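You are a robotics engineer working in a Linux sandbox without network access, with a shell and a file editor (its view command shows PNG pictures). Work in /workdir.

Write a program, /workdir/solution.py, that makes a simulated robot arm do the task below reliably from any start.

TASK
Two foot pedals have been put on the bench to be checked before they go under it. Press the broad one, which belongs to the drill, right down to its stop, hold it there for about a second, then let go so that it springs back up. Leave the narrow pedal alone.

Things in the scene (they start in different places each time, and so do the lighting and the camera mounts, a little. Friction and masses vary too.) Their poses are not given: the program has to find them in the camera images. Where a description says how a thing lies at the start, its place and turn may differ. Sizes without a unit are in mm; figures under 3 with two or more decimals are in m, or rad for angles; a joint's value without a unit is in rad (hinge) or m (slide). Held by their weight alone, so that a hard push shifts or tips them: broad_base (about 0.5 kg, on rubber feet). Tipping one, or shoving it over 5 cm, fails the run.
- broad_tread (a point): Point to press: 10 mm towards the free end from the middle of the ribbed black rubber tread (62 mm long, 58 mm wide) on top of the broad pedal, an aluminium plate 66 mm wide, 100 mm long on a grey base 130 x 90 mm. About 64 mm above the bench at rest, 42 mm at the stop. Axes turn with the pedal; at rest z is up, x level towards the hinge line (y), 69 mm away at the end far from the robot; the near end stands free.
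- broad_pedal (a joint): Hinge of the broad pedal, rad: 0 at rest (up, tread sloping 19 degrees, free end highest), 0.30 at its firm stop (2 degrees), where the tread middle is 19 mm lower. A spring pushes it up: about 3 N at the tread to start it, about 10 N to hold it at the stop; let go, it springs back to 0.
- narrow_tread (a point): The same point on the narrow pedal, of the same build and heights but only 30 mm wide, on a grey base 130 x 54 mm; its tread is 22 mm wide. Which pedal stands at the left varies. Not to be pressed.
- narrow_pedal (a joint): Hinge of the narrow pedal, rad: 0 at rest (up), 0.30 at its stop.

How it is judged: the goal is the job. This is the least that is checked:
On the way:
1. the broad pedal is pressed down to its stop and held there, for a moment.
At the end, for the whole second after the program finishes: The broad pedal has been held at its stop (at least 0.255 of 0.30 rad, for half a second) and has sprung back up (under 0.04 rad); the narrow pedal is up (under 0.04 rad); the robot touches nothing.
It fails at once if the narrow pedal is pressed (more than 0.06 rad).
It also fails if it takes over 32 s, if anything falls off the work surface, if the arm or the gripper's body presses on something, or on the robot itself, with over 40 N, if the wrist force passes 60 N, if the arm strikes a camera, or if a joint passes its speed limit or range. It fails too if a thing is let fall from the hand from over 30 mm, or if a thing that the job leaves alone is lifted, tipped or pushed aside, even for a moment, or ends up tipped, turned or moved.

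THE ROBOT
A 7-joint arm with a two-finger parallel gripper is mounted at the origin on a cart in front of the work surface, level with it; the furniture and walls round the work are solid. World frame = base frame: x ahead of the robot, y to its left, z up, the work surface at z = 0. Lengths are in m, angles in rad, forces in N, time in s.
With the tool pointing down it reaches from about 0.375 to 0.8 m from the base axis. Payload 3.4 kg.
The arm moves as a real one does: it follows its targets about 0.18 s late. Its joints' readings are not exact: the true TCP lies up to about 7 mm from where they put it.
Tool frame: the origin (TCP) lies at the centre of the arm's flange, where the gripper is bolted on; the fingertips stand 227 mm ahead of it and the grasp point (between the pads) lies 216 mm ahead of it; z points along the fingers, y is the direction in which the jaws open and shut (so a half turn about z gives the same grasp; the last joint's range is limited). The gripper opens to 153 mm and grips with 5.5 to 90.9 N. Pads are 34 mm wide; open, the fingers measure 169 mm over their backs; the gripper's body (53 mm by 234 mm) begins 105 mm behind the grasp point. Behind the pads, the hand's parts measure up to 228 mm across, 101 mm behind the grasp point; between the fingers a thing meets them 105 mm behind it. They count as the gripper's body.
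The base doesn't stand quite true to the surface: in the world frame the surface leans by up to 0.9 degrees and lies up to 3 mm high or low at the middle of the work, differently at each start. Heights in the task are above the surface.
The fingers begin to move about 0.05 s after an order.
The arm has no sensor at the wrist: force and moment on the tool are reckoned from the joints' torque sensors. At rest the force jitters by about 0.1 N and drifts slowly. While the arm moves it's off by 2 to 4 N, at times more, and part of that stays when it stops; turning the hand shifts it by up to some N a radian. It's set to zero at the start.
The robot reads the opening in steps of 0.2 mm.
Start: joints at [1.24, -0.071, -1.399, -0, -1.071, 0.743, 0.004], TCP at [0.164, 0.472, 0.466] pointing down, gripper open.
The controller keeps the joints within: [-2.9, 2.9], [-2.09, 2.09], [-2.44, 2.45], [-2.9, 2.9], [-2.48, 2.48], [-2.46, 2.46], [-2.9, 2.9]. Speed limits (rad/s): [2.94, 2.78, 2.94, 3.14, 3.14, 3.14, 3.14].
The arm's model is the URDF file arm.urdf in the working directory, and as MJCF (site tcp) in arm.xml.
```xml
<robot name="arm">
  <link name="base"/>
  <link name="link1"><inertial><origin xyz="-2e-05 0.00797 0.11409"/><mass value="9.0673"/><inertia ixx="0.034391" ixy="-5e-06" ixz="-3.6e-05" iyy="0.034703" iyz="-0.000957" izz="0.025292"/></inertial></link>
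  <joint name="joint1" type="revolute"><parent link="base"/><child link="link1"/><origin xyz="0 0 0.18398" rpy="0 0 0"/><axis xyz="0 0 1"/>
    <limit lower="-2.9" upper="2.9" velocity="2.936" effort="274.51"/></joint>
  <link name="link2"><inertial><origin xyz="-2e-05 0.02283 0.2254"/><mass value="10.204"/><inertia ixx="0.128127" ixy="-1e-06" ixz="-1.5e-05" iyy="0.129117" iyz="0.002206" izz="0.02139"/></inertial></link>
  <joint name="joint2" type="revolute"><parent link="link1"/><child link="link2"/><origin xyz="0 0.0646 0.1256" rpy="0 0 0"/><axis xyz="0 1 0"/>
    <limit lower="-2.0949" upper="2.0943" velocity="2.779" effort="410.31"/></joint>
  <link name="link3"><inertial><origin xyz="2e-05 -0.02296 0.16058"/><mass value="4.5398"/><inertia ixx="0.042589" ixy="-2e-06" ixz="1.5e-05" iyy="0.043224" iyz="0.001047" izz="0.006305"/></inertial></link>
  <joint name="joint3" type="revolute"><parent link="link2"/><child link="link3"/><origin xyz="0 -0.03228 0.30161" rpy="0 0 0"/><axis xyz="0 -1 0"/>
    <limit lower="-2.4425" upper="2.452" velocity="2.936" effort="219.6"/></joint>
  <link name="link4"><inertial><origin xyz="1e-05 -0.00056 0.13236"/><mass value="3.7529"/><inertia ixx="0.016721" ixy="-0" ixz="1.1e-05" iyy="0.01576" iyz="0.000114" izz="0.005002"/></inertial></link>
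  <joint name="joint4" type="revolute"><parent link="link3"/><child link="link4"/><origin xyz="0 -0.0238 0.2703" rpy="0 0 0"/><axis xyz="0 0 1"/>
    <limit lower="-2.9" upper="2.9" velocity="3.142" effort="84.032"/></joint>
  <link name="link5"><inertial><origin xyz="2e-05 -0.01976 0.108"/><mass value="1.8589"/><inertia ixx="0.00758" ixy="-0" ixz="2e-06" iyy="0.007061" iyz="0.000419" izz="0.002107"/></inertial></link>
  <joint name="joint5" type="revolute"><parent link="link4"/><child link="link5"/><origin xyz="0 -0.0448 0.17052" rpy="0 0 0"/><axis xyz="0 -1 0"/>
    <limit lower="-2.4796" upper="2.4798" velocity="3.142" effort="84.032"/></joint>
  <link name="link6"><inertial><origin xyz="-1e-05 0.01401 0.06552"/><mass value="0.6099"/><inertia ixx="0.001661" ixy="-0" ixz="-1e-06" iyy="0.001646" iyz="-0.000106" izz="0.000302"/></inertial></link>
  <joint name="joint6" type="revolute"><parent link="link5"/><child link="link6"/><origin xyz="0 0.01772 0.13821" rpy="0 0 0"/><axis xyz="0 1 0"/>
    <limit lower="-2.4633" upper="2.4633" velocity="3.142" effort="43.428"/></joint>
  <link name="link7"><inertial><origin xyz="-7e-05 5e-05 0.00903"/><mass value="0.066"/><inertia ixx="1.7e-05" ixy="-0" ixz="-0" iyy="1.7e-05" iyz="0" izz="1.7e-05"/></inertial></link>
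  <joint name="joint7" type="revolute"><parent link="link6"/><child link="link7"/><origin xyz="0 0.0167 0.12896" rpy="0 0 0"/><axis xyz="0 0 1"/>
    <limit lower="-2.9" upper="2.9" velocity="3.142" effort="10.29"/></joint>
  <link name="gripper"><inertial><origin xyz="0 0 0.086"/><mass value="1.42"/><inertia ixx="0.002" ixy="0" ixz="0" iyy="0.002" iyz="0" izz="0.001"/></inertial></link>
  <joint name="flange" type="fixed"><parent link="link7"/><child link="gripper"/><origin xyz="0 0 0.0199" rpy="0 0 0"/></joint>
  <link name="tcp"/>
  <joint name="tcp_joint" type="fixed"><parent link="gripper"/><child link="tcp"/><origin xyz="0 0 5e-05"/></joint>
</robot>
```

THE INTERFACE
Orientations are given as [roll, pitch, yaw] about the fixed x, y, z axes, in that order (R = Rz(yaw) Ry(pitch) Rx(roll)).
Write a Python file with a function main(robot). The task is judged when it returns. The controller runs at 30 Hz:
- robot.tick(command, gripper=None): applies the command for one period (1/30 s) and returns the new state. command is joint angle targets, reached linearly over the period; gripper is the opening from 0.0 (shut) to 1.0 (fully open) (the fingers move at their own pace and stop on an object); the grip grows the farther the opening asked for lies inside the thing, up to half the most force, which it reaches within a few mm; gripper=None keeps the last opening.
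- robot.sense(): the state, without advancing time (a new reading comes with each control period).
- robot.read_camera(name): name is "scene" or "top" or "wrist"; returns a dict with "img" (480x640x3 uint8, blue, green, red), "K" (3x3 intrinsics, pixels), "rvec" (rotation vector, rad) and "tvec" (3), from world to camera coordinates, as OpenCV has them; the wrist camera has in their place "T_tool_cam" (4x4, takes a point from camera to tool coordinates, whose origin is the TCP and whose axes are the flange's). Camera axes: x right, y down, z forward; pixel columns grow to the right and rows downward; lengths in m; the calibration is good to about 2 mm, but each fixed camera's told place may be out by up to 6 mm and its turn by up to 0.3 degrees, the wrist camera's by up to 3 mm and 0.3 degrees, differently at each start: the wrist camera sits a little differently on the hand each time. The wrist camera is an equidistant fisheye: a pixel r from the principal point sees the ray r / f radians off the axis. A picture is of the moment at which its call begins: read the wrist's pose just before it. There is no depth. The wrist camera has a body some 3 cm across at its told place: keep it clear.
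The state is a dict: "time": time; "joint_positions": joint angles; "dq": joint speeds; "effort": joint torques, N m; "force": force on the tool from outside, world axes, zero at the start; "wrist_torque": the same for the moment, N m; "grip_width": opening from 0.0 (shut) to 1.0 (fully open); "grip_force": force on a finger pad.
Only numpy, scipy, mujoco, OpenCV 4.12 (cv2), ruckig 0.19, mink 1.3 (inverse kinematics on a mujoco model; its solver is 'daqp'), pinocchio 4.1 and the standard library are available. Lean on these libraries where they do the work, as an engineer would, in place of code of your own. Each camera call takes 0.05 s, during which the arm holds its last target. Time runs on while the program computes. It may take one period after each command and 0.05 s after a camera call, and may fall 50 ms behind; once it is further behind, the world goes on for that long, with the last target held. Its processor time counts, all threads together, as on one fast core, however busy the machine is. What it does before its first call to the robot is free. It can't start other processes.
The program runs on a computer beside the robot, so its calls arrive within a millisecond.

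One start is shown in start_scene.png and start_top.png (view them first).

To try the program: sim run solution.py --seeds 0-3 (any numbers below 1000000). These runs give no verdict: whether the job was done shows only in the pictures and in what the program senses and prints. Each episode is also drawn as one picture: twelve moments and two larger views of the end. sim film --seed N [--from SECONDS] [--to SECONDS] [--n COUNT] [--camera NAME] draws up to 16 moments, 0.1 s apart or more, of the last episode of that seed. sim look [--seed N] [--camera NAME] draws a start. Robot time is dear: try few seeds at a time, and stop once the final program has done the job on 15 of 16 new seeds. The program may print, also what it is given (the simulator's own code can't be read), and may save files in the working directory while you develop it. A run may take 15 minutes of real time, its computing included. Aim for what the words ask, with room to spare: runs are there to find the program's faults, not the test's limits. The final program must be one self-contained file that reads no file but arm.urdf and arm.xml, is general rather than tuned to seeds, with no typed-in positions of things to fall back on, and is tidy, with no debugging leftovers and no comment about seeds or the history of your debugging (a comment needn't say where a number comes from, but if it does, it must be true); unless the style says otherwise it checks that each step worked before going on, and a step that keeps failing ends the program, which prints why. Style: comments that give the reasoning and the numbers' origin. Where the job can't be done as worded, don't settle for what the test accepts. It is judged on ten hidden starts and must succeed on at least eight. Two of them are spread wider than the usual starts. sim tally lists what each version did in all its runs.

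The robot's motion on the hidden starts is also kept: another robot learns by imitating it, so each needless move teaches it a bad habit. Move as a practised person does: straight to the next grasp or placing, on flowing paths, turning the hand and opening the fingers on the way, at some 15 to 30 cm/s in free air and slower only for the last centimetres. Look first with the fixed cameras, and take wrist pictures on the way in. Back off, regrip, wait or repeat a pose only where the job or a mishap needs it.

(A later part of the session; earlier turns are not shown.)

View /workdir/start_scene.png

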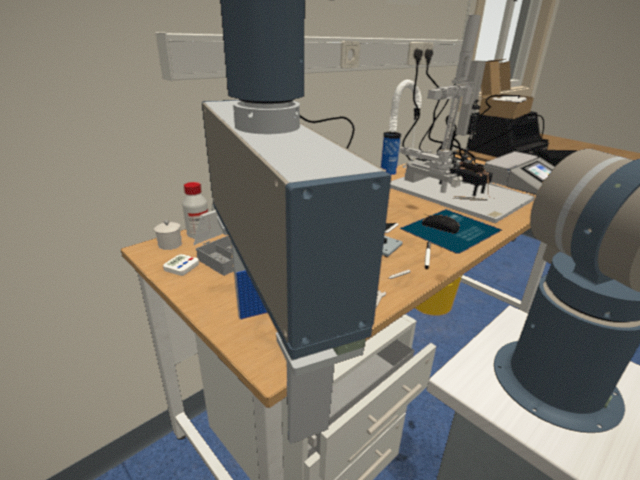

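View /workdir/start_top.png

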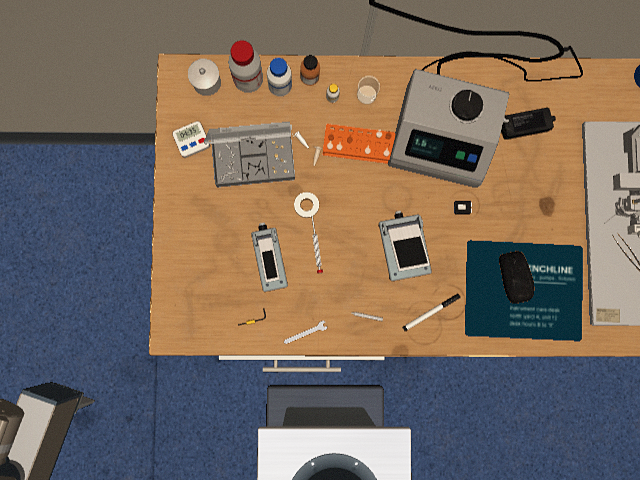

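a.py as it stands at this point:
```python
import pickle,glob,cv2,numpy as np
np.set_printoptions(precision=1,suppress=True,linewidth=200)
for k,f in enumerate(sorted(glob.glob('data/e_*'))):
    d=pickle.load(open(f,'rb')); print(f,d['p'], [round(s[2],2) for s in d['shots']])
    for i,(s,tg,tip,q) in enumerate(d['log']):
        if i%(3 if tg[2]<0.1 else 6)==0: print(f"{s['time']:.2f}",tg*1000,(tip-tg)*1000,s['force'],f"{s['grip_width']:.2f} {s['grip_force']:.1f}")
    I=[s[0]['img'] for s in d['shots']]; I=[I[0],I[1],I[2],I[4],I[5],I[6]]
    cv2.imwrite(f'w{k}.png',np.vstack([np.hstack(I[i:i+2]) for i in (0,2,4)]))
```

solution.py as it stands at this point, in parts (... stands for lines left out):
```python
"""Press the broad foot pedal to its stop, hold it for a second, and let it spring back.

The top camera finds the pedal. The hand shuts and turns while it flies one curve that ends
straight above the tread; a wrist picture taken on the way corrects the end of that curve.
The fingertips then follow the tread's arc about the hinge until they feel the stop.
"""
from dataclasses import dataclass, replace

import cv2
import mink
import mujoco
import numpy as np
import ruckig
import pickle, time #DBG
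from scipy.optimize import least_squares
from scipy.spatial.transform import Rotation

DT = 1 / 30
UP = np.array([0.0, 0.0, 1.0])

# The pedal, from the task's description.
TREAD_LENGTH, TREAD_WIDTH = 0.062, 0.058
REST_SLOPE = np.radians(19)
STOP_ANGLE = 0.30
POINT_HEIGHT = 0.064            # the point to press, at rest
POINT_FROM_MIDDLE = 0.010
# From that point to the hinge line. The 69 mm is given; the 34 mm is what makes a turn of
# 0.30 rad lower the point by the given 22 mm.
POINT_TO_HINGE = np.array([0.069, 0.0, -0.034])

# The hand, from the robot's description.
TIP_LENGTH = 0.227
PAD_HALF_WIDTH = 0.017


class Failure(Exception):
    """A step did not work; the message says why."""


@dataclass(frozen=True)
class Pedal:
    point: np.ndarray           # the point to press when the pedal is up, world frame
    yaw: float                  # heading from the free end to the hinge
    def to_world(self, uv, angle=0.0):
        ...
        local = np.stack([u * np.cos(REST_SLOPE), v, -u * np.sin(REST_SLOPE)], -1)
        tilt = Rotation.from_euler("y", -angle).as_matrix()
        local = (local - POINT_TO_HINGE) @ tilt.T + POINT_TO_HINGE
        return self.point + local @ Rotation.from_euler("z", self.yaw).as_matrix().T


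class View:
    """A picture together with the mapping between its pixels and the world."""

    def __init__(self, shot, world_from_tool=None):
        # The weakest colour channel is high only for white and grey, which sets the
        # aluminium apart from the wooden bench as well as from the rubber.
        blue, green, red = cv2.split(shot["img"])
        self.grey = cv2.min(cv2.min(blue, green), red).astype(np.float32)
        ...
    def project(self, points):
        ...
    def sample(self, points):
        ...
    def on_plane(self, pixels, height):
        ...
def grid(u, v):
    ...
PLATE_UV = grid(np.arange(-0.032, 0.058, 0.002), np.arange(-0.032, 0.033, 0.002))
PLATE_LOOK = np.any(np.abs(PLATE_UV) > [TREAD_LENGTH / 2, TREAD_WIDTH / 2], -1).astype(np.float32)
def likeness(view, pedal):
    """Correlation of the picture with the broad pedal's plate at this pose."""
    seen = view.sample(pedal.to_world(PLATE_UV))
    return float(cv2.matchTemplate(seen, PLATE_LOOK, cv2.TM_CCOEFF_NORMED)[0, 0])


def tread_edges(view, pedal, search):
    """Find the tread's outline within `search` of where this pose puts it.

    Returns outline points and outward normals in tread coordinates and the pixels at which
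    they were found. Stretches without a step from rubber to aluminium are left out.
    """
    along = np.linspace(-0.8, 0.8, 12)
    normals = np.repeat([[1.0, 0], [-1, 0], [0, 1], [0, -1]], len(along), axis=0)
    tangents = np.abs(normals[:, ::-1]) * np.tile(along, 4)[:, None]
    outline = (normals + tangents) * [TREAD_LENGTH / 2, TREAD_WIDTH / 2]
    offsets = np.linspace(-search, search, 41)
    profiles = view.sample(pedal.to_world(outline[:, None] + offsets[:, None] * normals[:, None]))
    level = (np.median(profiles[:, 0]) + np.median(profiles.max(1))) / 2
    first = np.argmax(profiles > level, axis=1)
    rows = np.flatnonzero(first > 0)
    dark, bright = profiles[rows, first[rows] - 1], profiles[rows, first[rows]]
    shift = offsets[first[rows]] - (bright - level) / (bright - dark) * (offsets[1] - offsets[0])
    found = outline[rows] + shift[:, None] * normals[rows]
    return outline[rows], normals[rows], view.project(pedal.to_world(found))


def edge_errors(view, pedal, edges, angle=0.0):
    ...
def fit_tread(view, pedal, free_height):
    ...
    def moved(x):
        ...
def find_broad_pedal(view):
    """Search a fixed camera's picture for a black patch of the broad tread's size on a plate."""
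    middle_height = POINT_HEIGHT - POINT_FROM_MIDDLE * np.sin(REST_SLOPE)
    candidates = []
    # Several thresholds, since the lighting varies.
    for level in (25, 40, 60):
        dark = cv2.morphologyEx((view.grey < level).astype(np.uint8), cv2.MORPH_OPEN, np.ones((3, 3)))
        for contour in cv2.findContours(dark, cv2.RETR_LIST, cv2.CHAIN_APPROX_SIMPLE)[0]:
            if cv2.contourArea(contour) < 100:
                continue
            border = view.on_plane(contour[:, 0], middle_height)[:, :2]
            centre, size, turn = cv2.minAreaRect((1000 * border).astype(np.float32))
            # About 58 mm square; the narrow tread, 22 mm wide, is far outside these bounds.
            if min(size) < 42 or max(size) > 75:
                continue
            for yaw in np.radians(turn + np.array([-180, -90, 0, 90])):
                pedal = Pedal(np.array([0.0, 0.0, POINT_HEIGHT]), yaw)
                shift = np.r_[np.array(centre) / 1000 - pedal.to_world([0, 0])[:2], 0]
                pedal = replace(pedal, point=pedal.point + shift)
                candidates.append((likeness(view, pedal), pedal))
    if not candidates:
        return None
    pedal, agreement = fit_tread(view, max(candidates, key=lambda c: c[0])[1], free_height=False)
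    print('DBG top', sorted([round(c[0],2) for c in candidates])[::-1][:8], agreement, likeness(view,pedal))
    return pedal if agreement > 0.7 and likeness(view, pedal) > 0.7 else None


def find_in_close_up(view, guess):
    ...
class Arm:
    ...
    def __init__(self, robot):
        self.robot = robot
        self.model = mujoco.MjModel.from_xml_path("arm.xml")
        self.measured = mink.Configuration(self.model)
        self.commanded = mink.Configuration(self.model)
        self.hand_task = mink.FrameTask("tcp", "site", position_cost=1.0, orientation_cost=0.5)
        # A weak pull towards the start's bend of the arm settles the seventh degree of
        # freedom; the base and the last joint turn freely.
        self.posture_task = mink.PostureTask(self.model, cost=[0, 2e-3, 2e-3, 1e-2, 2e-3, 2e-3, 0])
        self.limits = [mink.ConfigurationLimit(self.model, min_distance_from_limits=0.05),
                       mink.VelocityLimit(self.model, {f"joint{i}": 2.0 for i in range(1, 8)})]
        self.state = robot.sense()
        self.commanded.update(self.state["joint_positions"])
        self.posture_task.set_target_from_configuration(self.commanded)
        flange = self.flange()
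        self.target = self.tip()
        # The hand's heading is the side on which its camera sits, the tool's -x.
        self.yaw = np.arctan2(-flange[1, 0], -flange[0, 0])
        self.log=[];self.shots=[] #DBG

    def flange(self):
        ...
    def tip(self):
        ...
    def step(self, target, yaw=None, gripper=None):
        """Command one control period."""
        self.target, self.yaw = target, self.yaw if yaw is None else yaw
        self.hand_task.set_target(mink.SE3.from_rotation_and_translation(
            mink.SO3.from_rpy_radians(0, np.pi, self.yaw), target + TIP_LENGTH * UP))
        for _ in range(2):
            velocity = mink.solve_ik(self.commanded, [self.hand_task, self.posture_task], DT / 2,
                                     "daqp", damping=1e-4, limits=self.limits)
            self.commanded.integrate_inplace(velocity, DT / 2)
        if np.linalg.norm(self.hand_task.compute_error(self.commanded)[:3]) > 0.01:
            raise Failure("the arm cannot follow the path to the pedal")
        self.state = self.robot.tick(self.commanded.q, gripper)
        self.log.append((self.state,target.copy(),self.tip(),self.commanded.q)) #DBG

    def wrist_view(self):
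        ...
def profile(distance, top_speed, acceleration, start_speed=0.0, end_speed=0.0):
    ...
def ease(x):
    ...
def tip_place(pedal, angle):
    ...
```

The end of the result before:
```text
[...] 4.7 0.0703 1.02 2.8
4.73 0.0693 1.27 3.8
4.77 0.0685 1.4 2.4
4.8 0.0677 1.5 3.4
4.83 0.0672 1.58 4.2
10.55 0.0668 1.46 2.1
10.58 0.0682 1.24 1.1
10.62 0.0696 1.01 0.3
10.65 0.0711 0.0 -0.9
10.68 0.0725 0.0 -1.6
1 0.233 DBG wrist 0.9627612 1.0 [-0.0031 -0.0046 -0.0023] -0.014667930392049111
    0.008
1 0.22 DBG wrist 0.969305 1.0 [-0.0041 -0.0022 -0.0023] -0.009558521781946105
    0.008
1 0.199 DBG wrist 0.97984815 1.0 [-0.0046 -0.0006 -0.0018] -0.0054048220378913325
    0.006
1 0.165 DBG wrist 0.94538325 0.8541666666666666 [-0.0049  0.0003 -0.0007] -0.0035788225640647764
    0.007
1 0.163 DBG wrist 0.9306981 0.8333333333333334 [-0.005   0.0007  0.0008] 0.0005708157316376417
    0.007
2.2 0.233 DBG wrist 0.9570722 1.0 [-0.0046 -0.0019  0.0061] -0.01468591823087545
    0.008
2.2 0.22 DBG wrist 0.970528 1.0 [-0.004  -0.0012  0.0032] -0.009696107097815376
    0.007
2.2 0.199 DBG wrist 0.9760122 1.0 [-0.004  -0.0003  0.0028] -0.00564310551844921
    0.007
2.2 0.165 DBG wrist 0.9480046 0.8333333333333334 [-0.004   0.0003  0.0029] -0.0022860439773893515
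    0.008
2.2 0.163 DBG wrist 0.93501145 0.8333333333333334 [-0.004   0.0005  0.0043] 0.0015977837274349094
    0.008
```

```bash
cd /workdir; cat > solution.py <<'E'
"""Press the broad foot pedal to its stop, hold it for a second, and let it spring back.

The top camera finds the pedal. The hand shuts and turns while it flies one curve that ends
straight above the tread; a wrist picture taken on the way corrects the end of that curve.
The fingertips then follow the tread's arc about the hinge until they feel the stop, hold it
under force control and rise again. A last wrist picture checks that the pedal came back up.
"""
from dataclasses import dataclass, replace

import cv2
import mink
import mujoco
import numpy as np
import ruckig
from scipy.optimize import least_squares
from scipy.spatial.transform import Rotation

DT = 1 / 30
UP = np.array([0.0, 0.0, 1.0])

# The pedal, from the task's description. "The point" is the point to press.
TREAD_LENGTH, TREAD_WIDTH = 0.062, 0.058
REST_SLOPE = np.radians(19)
STOP_ANGLE = 0.30
POINT_HEIGHT = 0.064
POINT_FROM_MIDDLE = 0.010
STROKE = 0.022                  # the point sinks from 64 to 42 mm
# From the point to the hinge line. The 69 mm is given; the 34 mm is what makes a turn of
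# 0.30 rad lower the point by 22 mm.
POINT_TO_HINGE = np.array([0.069, 0.0, -0.034])

# The hand and arm, from the robot's description.
TIP_LENGTH = 0.227
PAD_HALF_WIDTH = 0.017
INNER_REACH = 0.375

# Motion. Heights are those of the fingertips over the point.
TRAVEL_SPEED, ACCELERATION = 0.28, 0.6
PRESS_SPEED = 0.04
# Measured: hand and stop together yield about 1 mm for 10 N. As the arm runs 0.18 s late,
# meeting the stop at 6 mm/s overshoots by about 11 N, far from the 60 N limit.
CREEP_SPEED = 0.006
LANDING_HEIGHT = 0.012          # down to pressing speed here: thrice the wrist fix's height error
LOOK_HEIGHT = 0.125             # from about here the hand does not yet hide the tread
CLEAR_HEIGHT = 0.11             # where the hand ends, with the tread in view again

# Forces. The spring takes about 10 N at the stop and the reading may be 4 N out, so only
# the stop itself can give more than 15 N.
STOP_FORCE, HOLD_FORCE, MAX_FORCE = 15.0, 19.0, 42.0
FORCE_GAIN = 0.00025            # m/s per N; gain x stiffness x lag is about 0.45, so it is stable
TOUCH_PAD_FORCE = 0.5           # measured: shut pads read 0 in free air, over 1 N on the tread
HOLD_TIME = 1.0


class Failure(Exception):
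    """A step did not work; the message says why."""


# ---------------------------------------------------------------------------- seeing

@dataclass(frozen=True)
class Pedal:
    point: np.ndarray           # the point to press when the pedal is up, world frame
    yaw: float                  # heading from the free end to the hinge

    def to_world(self, uv, angle=0.0):
        """World places of tread points (u from its middle towards the hinge, v across)."""
        u, v = np.moveaxis(np.asarray(uv, float), -1, 0)
        u = u + POINT_FROM_MIDDLE
        local = np.stack([u * np.cos(REST_SLOPE), v, -u * np.sin(REST_SLOPE)], -1)
        tilt = Rotation.from_euler("y", -angle).as_matrix()
        local = (local - POINT_TO_HINGE) @ tilt.T + POINT_TO_HINGE
        return self.point + local @ Rotation.from_euler("z", self.yaw).as_matrix().T


# Undoing the display gamma puts the half-way level of a blurred edge on the true edge.
# Otherwise the black tread looks too small, and hence too far away.
LINEAR_LIGHT = ((np.arange(256) / 255) ** 2.2).astype(np.float32)


class View:
    """A picture together with the mapping between its pixels and the world."""

    def __init__(self, shot, world_from_tool=None):
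        # The weakest colour channel is high only for white and grey, which sets the
        # aluminium apart from the wooden bench as well as from the rubber.
        blue, green, red = cv2.split(shot["img"])
        self.grey = cv2.min(cv2.min(blue, green), red)
        self.light = cv2.LUT(self.grey, LINEAR_LIGHT)
        self.K = np.asarray(shot["K"])
        self.fisheye = "T_tool_cam" in shot
        if self.fisheye:
            T = np.linalg.inv(world_from_tool @ np.asarray(shot["T_tool_cam"]))
            self.R, self.t = T[:3, :3], T[:3, 3]
        else:
            self.R = cv2.Rodrigues(np.asarray(shot["rvec"], float))[0]
            self.t = np.ravel(shot["tvec"])

    def project(self, points):
        p = points @ self.R.T + self.t
        if self.fisheye:
            r = np.maximum(np.hypot(p[..., 0], p[..., 1]), 1e-9)
            scale = np.arctan2(r, p[..., 2]) / r
        else:
            scale = 1 / p[..., 2]
        return p[..., :2] * scale[..., None] * np.diag(self.K)[:2] + self.K[:2, 2]

    def sample(self, points):
        """Brightness at a two-dimensional array of world points."""
        pixels = self.project(points).astype(np.float32)
        return cv2.remap(self.light, pixels, None, cv2.INTER_LINEAR,
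                         borderMode=cv2.BORDER_REPLICATE)

    def on_plane(self, pixels, height):
        """Where the rays of a fixed camera's pixels meet a level plane."""
        rays = np.c_[pixels, np.ones(len(pixels))] @ np.linalg.inv(self.K).T @ self.R
        eye = -self.R.T @ self.t
        return eye + rays * ((height - eye[2]) / rays[:, 2:])


def grid(u, v):
    return np.stack(np.meshgrid(u, v, indexing="ij"), -1)


# The top of the 66 mm wide plate in 2 mm cells: 1 for aluminium, 0 for rubber. The tread
# lies at the free end, so the bare strip beyond it tells on which side the hinge is.
CELL = 0.002
PLATE_UV = CELL * grid(np.arange(-16, 29), np.arange(-16, 17))
TREAD_HALF = np.array([TREAD_LENGTH, TREAD_WIDTH]) / 2
PLATE_LOOK = np.any(np.abs(PLATE_UV) > TREAD_HALF, -1).astype(np.float32)
EDGE_POINTS = 12                # on each side of the tread


def likeness(view, pedal):
    """Correlation of the picture with the broad pedal's plate at this pose."""
    seen = view.sample(pedal.to_world(PLATE_UV))
    return float(cv2.matchTemplate(seen, PLATE_LOOK, cv2.TM_CCOEFF_NORMED)[0, 0])


def tread_edges(view, pedal, search):
    """Find the tread's outline within `search` of where this pose puts it.

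    Returns outline points and outward normals in tread coordinates, and the pixels at which
    they were found. Stretches without a step from rubber to aluminium are left out.
    """
    normals = np.repeat([[1.0, 0], [-1, 0], [0, 1], [0, -1]], EDGE_POINTS, axis=0)
    along = np.tile(np.linspace(-0.9, 0.9, EDGE_POINTS), 4)[:, None]
    outline = (normals + along * normals[:, ::-1]) * TREAD_HALF
    offsets, spacing = np.linspace(-search, search, 41, retstep=True)
    profiles = view.sample(pedal.to_world(outline[:, None] + offsets[:, None] * normals[:, None]))
    level = (np.median(profiles[:, 0]) + np.median(profiles.max(1))) / 2
    first = np.argmax(profiles > level, axis=1)
    rows = np.flatnonzero(first > 0)
    dark, bright = profiles[rows, first[rows] - 1], profiles[rows, first[rows]]
    shift = offsets[first[rows]] - spacing * (bright - level) / (bright - dark)
    found = outline[rows] + shift[:, None] * normals[rows]
    return outline[rows], normals[rows], view.project(pedal.to_world(found))


def edge_errors(view, pedal, outline, normals, pixels):
    """Signed distances in pixels from the found edge points to the outline at this pose."""
    ends = view.project(pedal.to_world([outline, outline + 0.001 * normals[:, ::-1]]))
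    tangent, gap = ends[1] - ends[0], pixels - ends[0]
    return (tangent[:, 0] * gap[:, 1] - tangent[:, 1] * gap[:, 0]) / np.hypot(*tangent.T)


def fit_tread(view, pedal, free_height):
    """Fit the pose to the tread's outline; None unless the outline bears it out."""
    def moved(x):
        return Pedal(pedal.point + [x[0], x[1], x[3] if free_height else 0.0], pedal.yaw + x[2])

    for search in (0.008, 0.005):
        outline, normals, pixels = tread_edges(view, pedal, search)
        if len(outline) < 2 * EDGE_POINTS:
            return None
        fit = least_squares(lambda x: edge_errors(view, moved(x), outline, normals, pixels),
                            np.zeros(4 if free_height else 3),
                            loss="soft_l1", f_scale=0.4, x_scale="jac", max_nfev=8)
        pedal = moved(fit.x)
    # The fingers may hide part of the outline, but the distance is well fixed only if some
    # of each of the four sides is seen.
    per_side = np.unique(normals[np.abs(fit.fun) < 1.0], axis=0, return_counts=True)[1]
    if len(per_side) < 4 or per_side.min() < 2 or per_side.sum() < 2.5 * EDGE_POINTS:
        return None
    return pedal


def find_broad_pedal(view):
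    """Search a fixed camera's picture for a black patch of the broad tread's size on a plate."""
    middle_height = POINT_HEIGHT - POINT_FROM_MIDDLE * np.sin(REST_SLOPE)
    candidates = []
    # Several levels of "black", since the lighting varies.
    for level in (25, 40, 60):
        dark = (view.grey < level).astype(np.uint8)
        dark = cv2.morphologyEx(dark, cv2.MORPH_OPEN, np.ones((3, 3), np.uint8))
        for contour in cv2.findContours(dark, cv2.RETR_LIST, cv2.CHAIN_APPROX_SIMPLE)[0]:
            if cv2.contourArea(contour) < 100:
                continue
            border_mm = 1000 * view.on_plane(contour[:, 0], middle_height)[:, :2]
            centre_mm, size_mm, turn = cv2.minAreaRect(border_mm.astype(np.float32))
            # From above the broad tread is about 58 mm square; the narrow one, 22 mm wide,
            # is far outside these bounds.
            if min(size_mm) < 42 or max(size_mm) > 75:
                continue
            for yaw in np.radians(turn + np.array([-180, -90, 0, 90])):
                pedal = Pedal(POINT_HEIGHT * UP, yaw)
                shift = np.array(centre_mm) / 1000 - pedal.to_world([0, 0])[:2]
                candidates.append(replace(pedal, point=np.r_[shift, POINT_HEIGHT]))
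    if not candidates:
        return None
    pedal = fit_tread(view, max(candidates, key=lambda c: likeness(view, c)), free_height=False)
    return pedal if pedal and likeness(view, pedal) > 0.7 else None


def find_in_close_up(view, guess):
    """Find the tread again in a wrist picture, near where it is expected; None if not seen."""
    # The top camera (6 mm, and 0.3 degrees over 1.4 m), the arm (7 mm) and the wrist camera
    # (3 mm) can disagree by about 25 mm, so the plate is slid 30 mm each way.
    steps = 15
    rows, columns = (np.arange(-steps, n + steps) for n in PLATE_LOOK.shape)
    seen = view.sample(guess.to_world(PLATE_UV[0, 0] + CELL * grid(rows, columns)))
    scores = cv2.matchTemplate(seen, PLATE_LOOK, cv2.TM_CCOEFF_NORMED)
    slide = CELL * (np.array(np.unravel_index(scores.argmax(), scores.shape)) - steps)
    slid = replace(guess, point=guess.to_world(slide - [POINT_FROM_MIDDLE, 0]))
    return fit_tread(view, slid, free_height=True)


# ---------------------------------------------------------------------------- moving

class Arm:
    """Steers the midpoint of the fingertips, with the hand pointing down."""

    def __init__(self, robot):
        self.robot = robot
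        model = mujoco.MjModel.from_xml_path("arm.xml")
        self.measured = mink.Configuration(model)
        self.commanded = mink.Configuration(model)
        self.hand_task = mink.FrameTask("tcp", "site", position_cost=1.0, orientation_cost=0.5)
        # A weak pull towards the start's bend of the arm settles the seventh degree of
        # freedom; the base and the last joint turn freely.
        self.posture_task = mink.PostureTask(model, cost=[0, 2e-3, 2e-3, 1e-2, 2e-3, 2e-3, 0])
        # 2 rad/s is well under the slowest joint's limit of 2.78.
        self.limits = [mink.ConfigurationLimit(model, min_distance_from_limits=0.05),
                       mink.VelocityLimit(model, {f"joint{i}": 2.0 for i in range(1, 8)})]
        self.state = robot.sense()
        self.commanded.update(self.state["joint_positions"])
        self.posture_task.set_target_from_configuration(self.commanded)
        self.target = self.tip()
        # The hand's heading is the side on which its camera sits, the tool's -x.
        heading = -self.flange()[:2, 0]
        self.yaw = np.arctan2(heading[1], heading[0])

    def flange(self):
        self.measured.update(self.state["joint_positions"])
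        return self.measured.get_transform_frame_to_world("tcp", "site").as_matrix()

    def tip(self):
        return (self.flange() @ [0, 0, TIP_LENGTH, 1])[:3]

    def touching(self):
        return self.state["grip_force"] > TOUCH_PAD_FORCE

    def step(self, target, yaw=None, gripper=None):
        """Command one control period."""
        yaw = self.yaw if yaw is None else yaw
        self.hand_task.set_target(mink.SE3.from_rotation_and_translation(
            mink.SO3.from_rpy_radians(0, np.pi, yaw), target + TIP_LENGTH * UP))
        for _ in range(2):
            velocity = mink.solve_ik(self.commanded, [self.hand_task, self.posture_task],
                                     DT / 2, "daqp", damping=1e-4, limits=self.limits)
            self.commanded.integrate_inplace(velocity, DT / 2)
        if np.linalg.norm(self.hand_task.compute_error(self.commanded)[:3]) > 0.01:
            raise Failure("the path to the pedal is out of the arm's reach")
        self.target, self.yaw = target, yaw
        self.state = self.robot.tick(self.commanded.q, gripper)

    def wrist_view(self):
        self.state = self.robot.sense()
        return View(self.robot.read_camera("wrist"), self.flange())


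def profile(distance, end_speed=0.0):
    """Jerk-limited progress along a path from rest, one value for each control period."""
    request = ruckig.InputParameter(1)
    request.current_position = [0.0]
    request.target_position, request.target_velocity = [distance], [end_speed]
    request.max_velocity, request.max_acceleration = [TRAVEL_SPEED], [ACCELERATION]
    request.max_jerk = [6 * ACCELERATION]
    motion = ruckig.Trajectory(1)
    ruckig.Ruckig(1).calculate(request, motion)
    times = np.linspace(0, motion.duration, int(np.ceil(motion.duration / DT)) + 1)[1:]
    return [motion.at_time(t)[0][0] for t in times]


def ease(x):
    x = float(np.clip(x, 0, 1))
    return x * x * (3 - 2 * x)


def tip_place(pedal, height):
    """The fingertips' place at this world height on the way down to the pedal's stop.

    The way is upright above the tread and then follows the point's arc, which swings 7 mm
    towards the free end; going straight down would drag the base along.
    The jaws lie along the hinge line. The tread rises towards its free end, so the tips touch
    with their edge on that side: this edge goes on the point.
    """
    angle = STOP_ANGLE * np.clip((pedal.point[2] - height) / STROKE, 0, 1)
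    point = pedal.to_world([-POINT_FROM_MIDDLE, 0], angle)
    heading = np.array([np.cos(pedal.yaw), np.sin(pedal.yaw)])
    return np.r_[point[:2] + PAD_HALF_WIDTH * heading, height]


def swoop(start, end):
    """A Bezier curve that sets out level and arrives straight down: points and path lengths.

    It is straight seen from above, unless it has to bow out to keep off the robot's base.
    """
    u = np.linspace(0, 1, 200)[:, None]
    weights = np.hstack([(1 - u) ** 3, 3 * u * (1 - u) ** 2, 3 * u ** 2 * (1 - u), u ** 3])
    above = np.r_[end[:2], start[2]]
    nearest = min(INNER_REACH, np.hypot(*end[:2])) - 0.005
    for bow in np.arange(1.0, 2.0, 0.05):
        via = (0.4 * start + 0.6 * above) * [bow, bow, 1]
        points = weights @ [start, via, above, end]
        if np.hypot(points[:, 0], points[:, 1]).min() > nearest:
            break
    return points, np.r_[0, np.cumsum(np.linalg.norm(np.diff(points, axis=0), axis=1))]


# ---------------------------------------------------------------------------- the job

def locate(robot):
    for _ in range(3):
        pedal = find_broad_pedal(View(robot.read_camera("top")))
        if pedal:
            return pedal
    raise Failure("the top camera does not show the broad pedal")


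def approach(arm, rough):
    """Fly to just above the tread, arriving at pressing speed. Returns the corrected pose."""
    def landing(pedal):
        return tip_place(pedal, pedal.point[2] + LANDING_HEIGHT)

    points, lengths = swoop(arm.target, landing(rough))
    length = lengths[-1]
    start_yaw, start_opening = arm.yaw, arm.state["grip_width"]
    pedal, fixed_at, next_look = None, 0.0, 0.0
    for s in profile(length, end_speed=PRESS_SPEED):
        target = np.array([np.interp(s, lengths, axis) for axis in points.T])
        # Turning and shutting are both over before the last centimetres.
        yaw = start_yaw + (rough.yaw - start_yaw) * ease(s / (0.9 * length))
        if pedal:
            blend = ease((s - fixed_at) / (length - fixed_at))
            target += blend * (landing(pedal) - landing(rough))
            yaw += blend * (pedal.yaw - rough.yaw)
        arm.step(target, yaw, start_opening * (1 - ease(s / (0.7 * length))))

        if not pedal and s >= next_look and arm.tip()[2] - rough.point[2] < LOOK_HEIGHT:
            if length - s < 0.03:
                break           # too late to correct the path
            pedal = find_in_close_up(arm.wrist_view(), rough)
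            # The arm, the camera and the bench's lean explain less than 20 mm of height.
            if pedal and abs(pedal.point[2] - POINT_HEIGHT) > 0.02:
                pedal = None
            fixed_at, next_look = s, s + 0.025
    if not pedal:
        raise Failure("the wrist camera does not show the tread where the top camera put it")
    return pedal


def press(arm, pedal):
    """Push the tread down until the stop is felt. Returns the height of the first touch."""
    # Nothing is touched yet, so this is the error that the flight left in the reading.
    unloaded = arm.state["force"][2]
    touch, speed = None, PRESS_SPEED
    while True:
        arm.step(tip_place(pedal, arm.target[2] - speed * DT))
        force, height = arm.state["force"][2] - unloaded, arm.tip()[2]
        if touch is None and arm.touching():
            touch = height + speed * DT / 2     # the touch came within the last period
        if touch is None:
            if force > STOP_FORCE or height < pedal.point[2] - 0.010:
                raise Failure("the tread was not felt where it was seen")
        elif force > STOP_FORCE:
            return touch, unloaded
        elif height < touch - STROKE - 0.008:
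            raise Failure("no stop was felt at the end of the pedal's travel")
        else:
            # The touch tells where the stop is; the command slows to a creep 2 mm before it.
            to_go = arm.target[2] - (touch - STROKE + 0.002)
            speed = np.clip(CREEP_SPEED + 6.0 * to_go, CREEP_SPEED, PRESS_SPEED)


def hold(arm, pedal, touch, unloaded):
    """Lean on the stop for a second, and check that it is the stop."""
    held = []
    for _ in range(round(3 * HOLD_TIME / DT)):
        force = arm.state["force"][2] - unloaded
        if force > MAX_FORCE:
            raise Failure(f"the pedal pushes back with {force:.0f} N")
        held = held + [(force, touch - arm.tip()[2])] if force > STOP_FORCE - 1 else []
        if len(held) * DT >= HOLD_TIME:
            force, travel = np.mean(held, axis=0)
            # 20 of the 22 mm: the touch is known to about 1 mm, and the point to a few mm
            # of its 69 mm lever.
            if travel < STROKE - 0.002:
                raise Failure(f"the pedal stuck after {1000 * travel:.1f} mm")
            print(f"held at the stop with {force:.0f} N after {1000 * travel:.1f} mm of travel")
            return
        speed = np.clip(FORCE_GAIN * (HOLD_FORCE - force), -CREEP_SPEED, CREEP_SPEED)
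        arm.step(tip_place(pedal, arm.target[2] - speed * DT))
    raise Failure("the pedal could not be held steadily at its stop")


def release(arm, pedal):
    """Go back up the arc and on, clear of the pedal, in one move."""
    start = arm.target
    offset = start - tip_place(pedal, start[2])
    for s in profile(max(pedal.point[2] + CLEAR_HEIGHT - start[2], 0.001)):
        arm.step(tip_place(pedal, start[2] + s) + offset)


def check_sprung_back(arm, pedal):
    """The tread must be seen as high as before the press; stuck down it is 19 mm lower."""
    for _ in range(3):
        seen = find_in_close_up(arm.wrist_view(), pedal)
        if seen and abs(seen.point[2] - pedal.point[2]) < 0.006 and not arm.touching():
            shift = 1000 * (seen.point - pedal.point)
            print(f"the pedal is up again, {np.round(shift, 1)} mm from where it was")
            return
        for _ in range(5):
            arm.step(arm.target)
    raise Failure("the pedal was not seen to spring back up")


def main(robot):
    arm = Arm(robot)
    try:
        pedal = locate(robot)
        for _ in range(2):
            try:
                pedal = approach(arm, pedal)
                hold(arm, pedal, *press(arm, pedal))
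                break
            except Failure as failure:
                print(f"attempt failed: {failure}")
            finally:
                release(arm, pedal)
        else:
            raise Failure("two attempts to press the pedal failed")
        check_sprung_back(arm, pedal)
    except Failure as failure:
        print(f"giving up: {failure}")
E
cat > mk.py <<'E'
# builds an instrumented copy of solution.py
s=open('solution.py').read()
s+='''
import pickle
_main=main; _cu=find_in_close_up; _fb=find_broad_pedal; _step=Arm.step; _wv=Arm.wrist_view
D=dict(log=[],shots=[])
def find_in_close_up(v,g):
    r=_cu(v,g); print('  cu',round(D['shots'][-1][2],2),None if r is None else (np.round(1000*(r.point-g.point),1),round(r.yaw-g.yaw,3))); return r
def find_broad_pedal(v):
    r=_fb(v); D['top']=v.grey; D['p0']=(r.point,r.yaw); print('  top',r.point.round(3),round(r.yaw,2),round(likeness(v,r),2)); return r
def st(a,*x,**k):
    _step(a,*x,**k); D['log'].append((a.state,a.target.copy(),a.tip(),a.commanded.q))
def wv(a):
    a.state=a.robot.sense(); sh=a.robot.read_camera('wrist'); D['shots'].append((sh,a.flange(),a.state['time'])); return View(sh,a.flange())
Arm.step=st; Arm.wrist_view=wv
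def main(robot):
    _main(robot)
    L=D['log']; t=[l for l in L if l[0]['grip_force']>.5]
    if t: print('  touch z',t[0][2][2].round(4),'t',round(t[0][0]['time'],2),'last',t[-1][2][2].round(4),'Flat',max(np.hypot(*l[0]['force'][:2]) for l in t).round(1),'maxdt',np.diff([l[0]['time'] for l in L]).max().round(3))
    pickle.dump(D,open(f"data/r_{D['p0'][0][0]:.3f}_{D['p0'][0][1]:.3f}.pkl",'wb'))
'''
open('dbg.py','w').write(s)
E
python3 mk.py; sim run dbg.py --seeds 1-4
```

```text
seed 1: ran (8.08 s)
  peaks (forces smoothed over 0.04 s; joint_speed as a share of its limit): {'wrist_N': 20.39, 'joint_speed': 0.24}
  printed:
      top [ 0.488 -0.029  0.064] 1.13 0.98
      cu 2.42 (array([ 5.8, -5.8,  4.6]), np.float64(-0.003))
    held at the stop with 21 N after 22.0 mm of travel
      cu 6.73 (array([ 0.1, -1.3, -1.2]), np.float64(-0.002))
    the pedal is up again, [ 0.1 -1.3 -1.2] mm from where it was
      touch z 0.0664 t 3.57 last 0.0674 Flat 4.9 maxdt 0.083
seed 2: ran (7.25 s)
  peaks (forces smoothed over 0.04 s; joint_speed as a share of its limit): {'wrist_N': 18.68, 'joint_speed': 0.35}
  printed:
      top [0.431 0.312 0.064] -0.3 0.98
      cu 1.62 (array([-3.8, -0.3,  2.4]), np.float64(-0.011))
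    held at the stop with 21 N after 22.3 mm of travel
      cu 5.9 (array([-0.6,  0.9,  1.5]), np.float64(0.006))
    the pedal is up again, [-0.6  0.9  1.5] mm from where it was
      touch z 0.0688 t 2.6 last 0.0684 Flat 4.8 maxdt 0.083
seed 3: ran (8.58 s)
  peaks (forces smoothed over 0.04 s; joint_speed as a share of its limit): {'wrist_N': 22.36, 'joint_speed': 0.25}
  printed:
      top [ 0.401 -0.185  0.064] 0.29 0.98
      cu 2.82 (array([ 4.5,  4.8, -0.4]), np.float64(-0.009))
    held at the stop with 22 N after 22.3 mm of travel
      cu 7.23 (array([-0.7, -1. , -2. ]), np.float64(0.002))
    the pedal is up again, [-0.7 -1.  -2. ] mm from where it was
      touch z 0.0614 t 4.0 last 0.0571 Flat 4.9 maxdt 0.083
seed 4: ran (7.65 s)
  peaks (forces smoothed over 0.04 s; joint_speed as a share of its limit): {'wrist_N': 19.18, 'joint_speed': 0.3}
  printed:
      top [0.553 0.242 0.064] -0.51 0.98
      cu 2.05 (array([ 8. , -1.1,  2.3]), np.float64(0.005))
    held at the stop with 19 N after 21.7 mm of travel
      cu 6.3 (array([-0. , -0.2, -0.4]), np.float64(0.001))
    the pedal is up again, [-0.  -0.2 -0.4] mm from where it was
      touch z 0.0688 t 3.07 last 0.0682 Flat 9.0 maxdt 0.083
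seed 1 drawn, picture: /workdir/pics/film_10_1.png
seed 2 drawn, picture: /workdir/pics/film_10_2.png
seed 3 drawn, picture: /workdir/pics/film_10_3.png
seed 4 drawn, picture: /workdir/pics/film_10_4.png
4 run
```

```bash
cd /workdir; cat > a.py <<'E'
import pickle,glob,cv2,numpy as np,sys
np.set_printoptions(precision=1,suppress=True,linewidth=200)
for f in sys.argv[1:]:
    d=pickle.load(open(f,'rb')); print(f)
    for i,(s,tg,tip,q) in enumerate(d['log']):
        if i%2==0 and tip[2]<0.12: print(f"{s['time']:.2f}",tg*1000,tip*1000,s['force'],f"{s['grip_width']:.2f} {s['grip_force']:.1f}")
E
python3 a.py data/r_0.401* data/r_0.553*; sim film --seed 3 --from 3.4 --to 7.2 --n 12 --camera scene
```

View /workdir/pics/film_10_4.png

```text
data/r_0.401_-0.185.pkl
3.27 [ 421.6 -175.    88.2] [ 419.4 -169.1  115.8] [-0.6 -2.1 -1.8] 0.00 0.0
3.33 [ 421.7 -175.3   82.3] [ 419.1 -171.5  102.9] [ 0.7 -1.9 -1.7] 0.00 0.0
3.40 [ 421.8 -175.3   78.4] [ 419.  -172.6   92.7] [-1.2 -3.7 -1.1] 0.00 0.0
3.47 [ 421.8 -175.4   75.6] [ 419.5 -173.2   85.6] [ 1.  -1.1 -1.9] 0.00 0.0
3.53 [ 421.8 -175.4   72.9] [ 420.5 -173.8   81.1] [-0.3 -2.4 -0.6] 0.00 0.0
3.60 [ 421.8 -175.4   70.2] [ 421.6 -174.3   78.2] [-0.2 -1.1 -1.4] 0.00 0.0
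3.67 [ 421.8 -175.4   67.6] [ 422.5 -174.8   75.8] [-2.  -2.3 -1.6] 0.00 0.0
3.73 [ 421.8 -175.4   64.9] [ 423.  -175.1   73.3] [-0.1  0.3 -0.4] 0.00 0.0
3.80 [ 421.2 -175.5   62.2] [ 422.9 -175.3   70.4] [-0.1 -1.1 -1. ] 0.00 0.0
3.87 [ 420.1 -175.9   59.6] [ 422.5 -175.3   67.4] [-0.4 -1.5 -1.6] 0.00 0.0
3.93 [ 419.1 -176.1   56.9] [ 421.8 -175.4   64.3] [ 1.4 -2.6 -1.4] 0.00 0.0
4.00 [ 418.2 -176.4   54.2] [ 420.9 -175.7   61.4] [ 2.5 -1.4  1.9] 0.00 1.3
4.07 [ 417.4 -176.7   51.6] [ 419.9 -176.    58.7] [-0.4 -1.3  3.8] 0.00 1.7
4.13 [ 416.6 -176.9   48.9] [ 419.1 -176.3   56.1] [ 0.9 -1.3  3.5] 0.00 2.1
4.20 [ 416.  -177.1   46.3] [ 418.3 -176.6   53.5] [1.4 1.3 4.8] 0.00 2.5
4.27 [ 415.6 -177.2   44.4] [ 417.7 -176.9   50.9] [2.5 1.3 3.9] 0.00 2.9
4.33 [ 415.4 -177.2   43.2] [ 417.1 -177.    48.4] [ 0.4 -0.6  5.1] 0.00 3.3
4.40 [ 415.2 -177.3   42.4] [ 416.7 -177.2   46.2] [1.3 0.4 6.9] 0.00 3.6
4.47 [ 415.2 -177.3   41.9] [ 416.5 -177.2   44.7] [2.  1.2 7.4] 0.00 3.8
4.53 [ 415.1 -177.3   41.5] [ 416.3 -177.3   43.6] [1.9 0.6 7.3] 0.00 4.0
4.60 [ 415.1 -177.3   41.1] [ 416.3 -177.3   43. ] [2.8 1.3 8.5] 0.00 4.1
4.67 [ 415.1 -177.3   40.7] [ 416.2 -177.3   42.5] [2.1 3.  7.6] 0.00 4.2
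4.73 [ 415.1 -177.3   40.3] [ 416.2 -177.3   42.1] [1.4 2.9 8.1] 0.00 4.3
4.80 [ 415.1 -177.3   39.9] [ 416.1 -177.3   41.7] [1.2 3.2 8.4] 0.00 4.4
4.87 [ 415.1 -177.3   39.5] [ 416.1 -177.3   41.3] [1.2 3.4 9.3] 0.00 4.5
4.93 [ 415.1 -177.3   39.1] [ 416.1 -177.3   40.9] [1.1 2.2 8.3] 0.00 4.6
5.00 [ 415.1 -177.3   38.7] [ 416.1 -177.3   40.5] [0.  1.9 7.6] 0.00 4.7
5.07 [ 415.1 -177.3   38.3] [ 416.  -177.3   40.2] [2.2 1.4 8.8] 0.00 4.9
5.13 [ 415.1 -177.3   37.9] [ 416.  -177.3   39.9] [ 1.4  1.9 15.4] 0.00 8.3
5.20 [ 415.1 -177.3   37.9] [ 416.  -177.3   39.8] [ 0.4  2.7 17.1] 0.00 9.3
5.27 [ 415.1 -177.3   37.9] [ 416.  -177.3   39.8] [-0.3  3.3 18.7] 0.00 10.3
5.33 [ 415.1 -177.3   37.9] [ 416.  -177.4   39.8] [-0.4  3.4 20.2] 0.00 10.8
5.40 [ 415.1 -177.3   38. ] [ 416.  -177.4   39.8] [-0.7  3.3 20.4] 0.00 10.9
5.47 [ 415.1 -177.3   38. ] [ 416.  -177.3   39.8] [-0.7  3.4 20.4] 0.00 10.9
5.53 [ 415.1 -177.3   38.1] [ 416.  -177.4   39.8] [-0.6  3.5 20.4] 0.00 10.9
5.60 [ 415.1 -177.3   38.1] [ 416.  -177.4   39.8] [-0.7  3.2 20.4] 0.00 10.9
5.67 [ 415.1 -177.3   38.2] [ 416.  -177.4   39.8] [-0.7  3.3 20.6] 0.00 10.9
5.73 [ 415.1 -177.3   38.3] [ 416.  -177.3   39.7] [-0.6  3.3 20.6] 0.00 10.9
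5.80 [ 415.1 -177.3   38.3] [ 416.  -177.3   39.8] [-0.5  3.3 20.5] 0.00 10.9
5.87 [ 415.1 -177.3   38.4] [ 416.  -177.3   39.8] [-0.4  3.4 20.5] 0.00 10.9
5.93 [ 415.1 -177.3   38.4] [ 416.  -177.4   39.7] [-0.4  3.4 20.5] 0.00 10.9
6.00 [ 415.1 -177.3   38.5] [ 416.  -177.4   39.8] [-0.7  3.4 20.5] 0.00 10.9
6.07 [ 415.1 -177.3   38.5] [ 416.  -177.4   39.8] [-0.7  3.5 20.5] 0.00 10.9
6.13 [ 415.1 -177.3   38.6] [ 416.  -177.4   39.8] [-0.5  3.5 20.6] 0.00 10.9
6.20 [ 415.1 -177.3   39.2] [ 416.  -177.4   39.7] [-0.4  3.4 20.7] 0.00 10.9
6.27 [ 415.1 -177.3   41.3] [ 416.1 -177.3   39.8] [-0.5  3.5 20.6] 0.00 10.9
6.33 [ 415.9 -177.1   45.9] [ 416.  -177.3   39.9] [ 0.7  3.1 14.6] 0.00 8.1
6.40 [ 417.9 -176.5   53.2] [ 416.  -177.3   40.8] [2.4 2.4 6.6] 0.00 4.5
6.47 [ 421.6 -175.4   63.1] [ 416.3 -177.3   43.5] [4.5 1.9 3.9] 0.00 3.7
6.53 [ 421.8 -175.4   75.7] [ 417.2 -176.9   48.9] [ 1.4 -0.4  3.7] 0.00 2.8
6.60 [ 421.8 -175.4   90.4] [ 418.9 -176.3   57.1] [ 4.2 -0.6 -1.8] 0.00 1.3
6.67 [ 421.8 -175.4  106.1] [ 419.4 -175.5   68.2] [ 0.1 -2.1 -3. ] 0.00 0.0
6.73 [ 421.8 -175.4  121.8] [ 419.9 -175.3   81.9] [-1.3 -1.5 -3. ] 0.00 0.0
6.80 [ 421.8 -175.4  136.4] [ 421.2 -175.6   97.3] [-0.6 -2.  -4.4] 0.00 0.0
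6.87 [ 421.8 -175.4  149. ] [ 422.  -175.9  113.1] [-0.  -2.7 -2.8] 0.00 0.0
data/r_0.553_0.242.pkl
2.47 [575.3 232.5  87.6] [568.5 235.2 112. ] [ 2.   4.7 -0.2] 0.00 0.0
2.53 [575.7 232.4  82.9] [570.8 233.7 100.4] [ 0.4  5.  -0.5] 0.00 0.0
2.60 [575.8 232.4  79.7] [572.2 232.9  91.6] [2.3 4.6 1.2] 0.00 0.0
2.67 [575.8 232.4  77. ] [573.2 232.6  85.7] [1.1 3.3 0.7] 0.00 0.0
2.73 [575.8 232.4  74.3] [574.2 232.8  82.1] [1.2 5.4 1.4] 0.00 0.0
2.80 [575.8 232.4  71.6] [575.3 233.   79.7] [3.5 4.7 1.9] 0.00 0.0
2.87 [575.8 232.4  69. ] [576.  233.2  77.4] [2.8 4.3 2.1] 0.00 0.0
2.93 [575.8 232.4  66.3] [576.3 233.2  74.9] [2.1 4.9 0.8] 0.00 0.0
3.00 [574.8 233.   63.6] [576.3 233.1  71.9] [2.6 3.5 1. ] 0.00 0.0
3.07 [573.8 233.5  61. ] [576.  233.   68.8] [1.8 6.4 4.8] 0.00 1.5
3.13 [572.9 234.   58.3] [575.5 232.9  65.9] [0.5 7.6 6.9] 0.00 2.0
3.20 [572.1 234.4  55.6] [574.8 233.2  63.3] [2.  7.2 6.7] 0.00 2.4
3.27 [571.5 234.8  53.1] [574.  233.7  60.7] [3.  6.6 8.4] 0.00 2.9
3.33 [571.1 235.   51.4] [573.3 234.2  58.1] [3.3 5.5 8.6] 0.00 3.2
3.40 [570.8 235.1  50.4] [572.8 234.5  55.7] [5.  4.1 8.4] 0.00 3.6
3.47 [570.7 235.2  49.7] [572.4 234.7  53.7] [5.  4.9 9. ] 0.00 3.9
3.53 [570.6 235.3  49.2] [572.1 234.8  52.3] [4.1 4.4 9.8] 0.00 4.1
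3.60 [570.5 235.3  48.8] [572.  234.9  51.4] [5.  3.9 9.5] 0.00 4.2
3.67 [570.4 235.4  48.4] [571.9 234.9  50.8] [5.  5.1 9.5] 0.00 4.3
3.73 [570.3 235.4  48. ] [571.9 235.   50.4] [ 3.9  3.9 10.2] 0.00 4.4
3.80 [570.3 235.4  47.6] [571.8 235.   50. ] [ 3.1  4.6 10.4] 0.00 4.4
3.87 [570.2 235.5  47.2] [571.8 235.1  49.7] [ 3.2  4.6 10.5] 0.00 4.5
3.93 [570.1 235.5  46.8] [571.8 235.1  49.3] [ 3.7  4.4 10.4] 0.00 4.6
4.00 [570.1 235.6  46.4] [571.7 235.1  48.9] [ 3.3  3.8 10.5] 0.00 4.7
4.07 [570.  235.6  46. ] [571.6 235.1  48.5] [ 3.2  3.8 10.7] 0.00 4.7
4.13 [569.9 235.6  45.6] [571.6 235.1  48.1] [ 3.8  2.9 11.8] 0.00 4.8
4.20 [569.9 235.7  45.2] [571.6 235.2  47.9] [ 2.7  2.1 16.4] 0.00 7.3
4.27 [569.9 235.7  45.2] [571.6 235.2  47.8] [ 2.4  1.4 17.9] 0.00 8.0
4.33 [569.8 235.7  45.2] [571.6 235.2  47.8] [ 2.3  1.1 19.3] 0.00 8.8
4.40 [569.8 235.7  45.1] [571.6 235.2  47.8] [ 1.9  0.9 20.4] 0.00 9.3
4.47 [569.9 235.7  45.2] [571.6 235.2  47.7] [ 1.9  1.  20.6] 0.00 9.4
4.53 [569.9 235.7  45.2] [571.6 235.2  47.7] [ 1.8  0.9 20.6] 0.00 9.5
4.60 [569.9 235.7  45.2] [571.6 235.2  47.7] [ 1.7  0.9 20.7] 0.00 9.5
4.67 [569.9 235.7  45.2] [571.6 235.2  47.7] [ 1.7  0.8 20.6] 0.00 9.5
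4.73 [569.9 235.7  45.2] [571.6 235.2  47.7] [ 1.7  1.  20.8] 0.00 9.5
4.80 [569.9 235.7  45.2] [571.6 235.2  47.7] [ 1.6  0.8 20.7] 0.00 9.5
4.87 [569.9 235.7  45.2] [571.6 235.2  47.7] [ 1.9  0.9 20.7] 0.00 9.5
4.93 [569.9 235.7  45.3] [571.6 235.2  47.7] [ 1.8  0.9 21. ] 0.00 9.5
5.00 [569.9 235.7  45.3] [571.6 235.2  47.7] [ 1.8  0.9 20.8] 0.00 9.5
5.07 [569.9 235.7  45.3] [571.6 235.2  47.7] [ 1.7  1.  20.7] 0.00 9.5
5.13 [569.9 235.7  45.3] [571.6 235.2  47.7] [ 1.8  1.  20.8] 0.00 9.5
5.20 [569.9 235.7  45.3] [571.6 235.2  47.7] [ 1.8  1.  20.8] 0.00 9.5
5.27 [570.  235.6  45.9] [571.7 235.2  47.7] [ 1.8  0.9 20.8] 0.00 9.5
5.33 [570.3 235.4  48. ] [571.6 235.2  47.7] [ 2.   0.9 20.9] 0.00 9.5
5.40 [571.3 234.9  52.4] [571.6 235.2  47.8] [ 1.6  1.5 19.3] 0.00 8.8
5.47 [573.3 233.8  59.5] [571.6 235.2  48.4] [ 4.2  2.6 10.7] 0.00 4.6
5.53 [575.8 232.4  69.1] [571.9 234.9  50.6] [3.7 5.1 6.8] 0.00 4.1
5.60 [575.8 232.4  81.3] [572.7 234.4  55.5] [1.7 8.  3.4] 0.00 3.2
5.67 [575.8 232.4  95.6] [574.3 233.6  63.3] [6.8 3.6 0.7] 0.00 1.5
5.73 [575.8 232.4 110.8] [574.6 232.5  73.8] [ 2.5  4.5 -2.4] 0.00 0.0
5.80 [575.8 232.4 126. ] [574.3 231.9  86.9] [ 2.2  3.9 -1.8] 0.00 0.0
5.87 [575.8 232.4 140.3] [575.2 232.1 102. ] [ 3.1  4.6 -1.9] 0.00 0.0
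5.93 [575.8 232.4 152.5] [576.2 232.5 117.9] [ 1.5  4.7 -0.7] 0.00 0.0
picture: /workdir/pics/part_0_3.png
```

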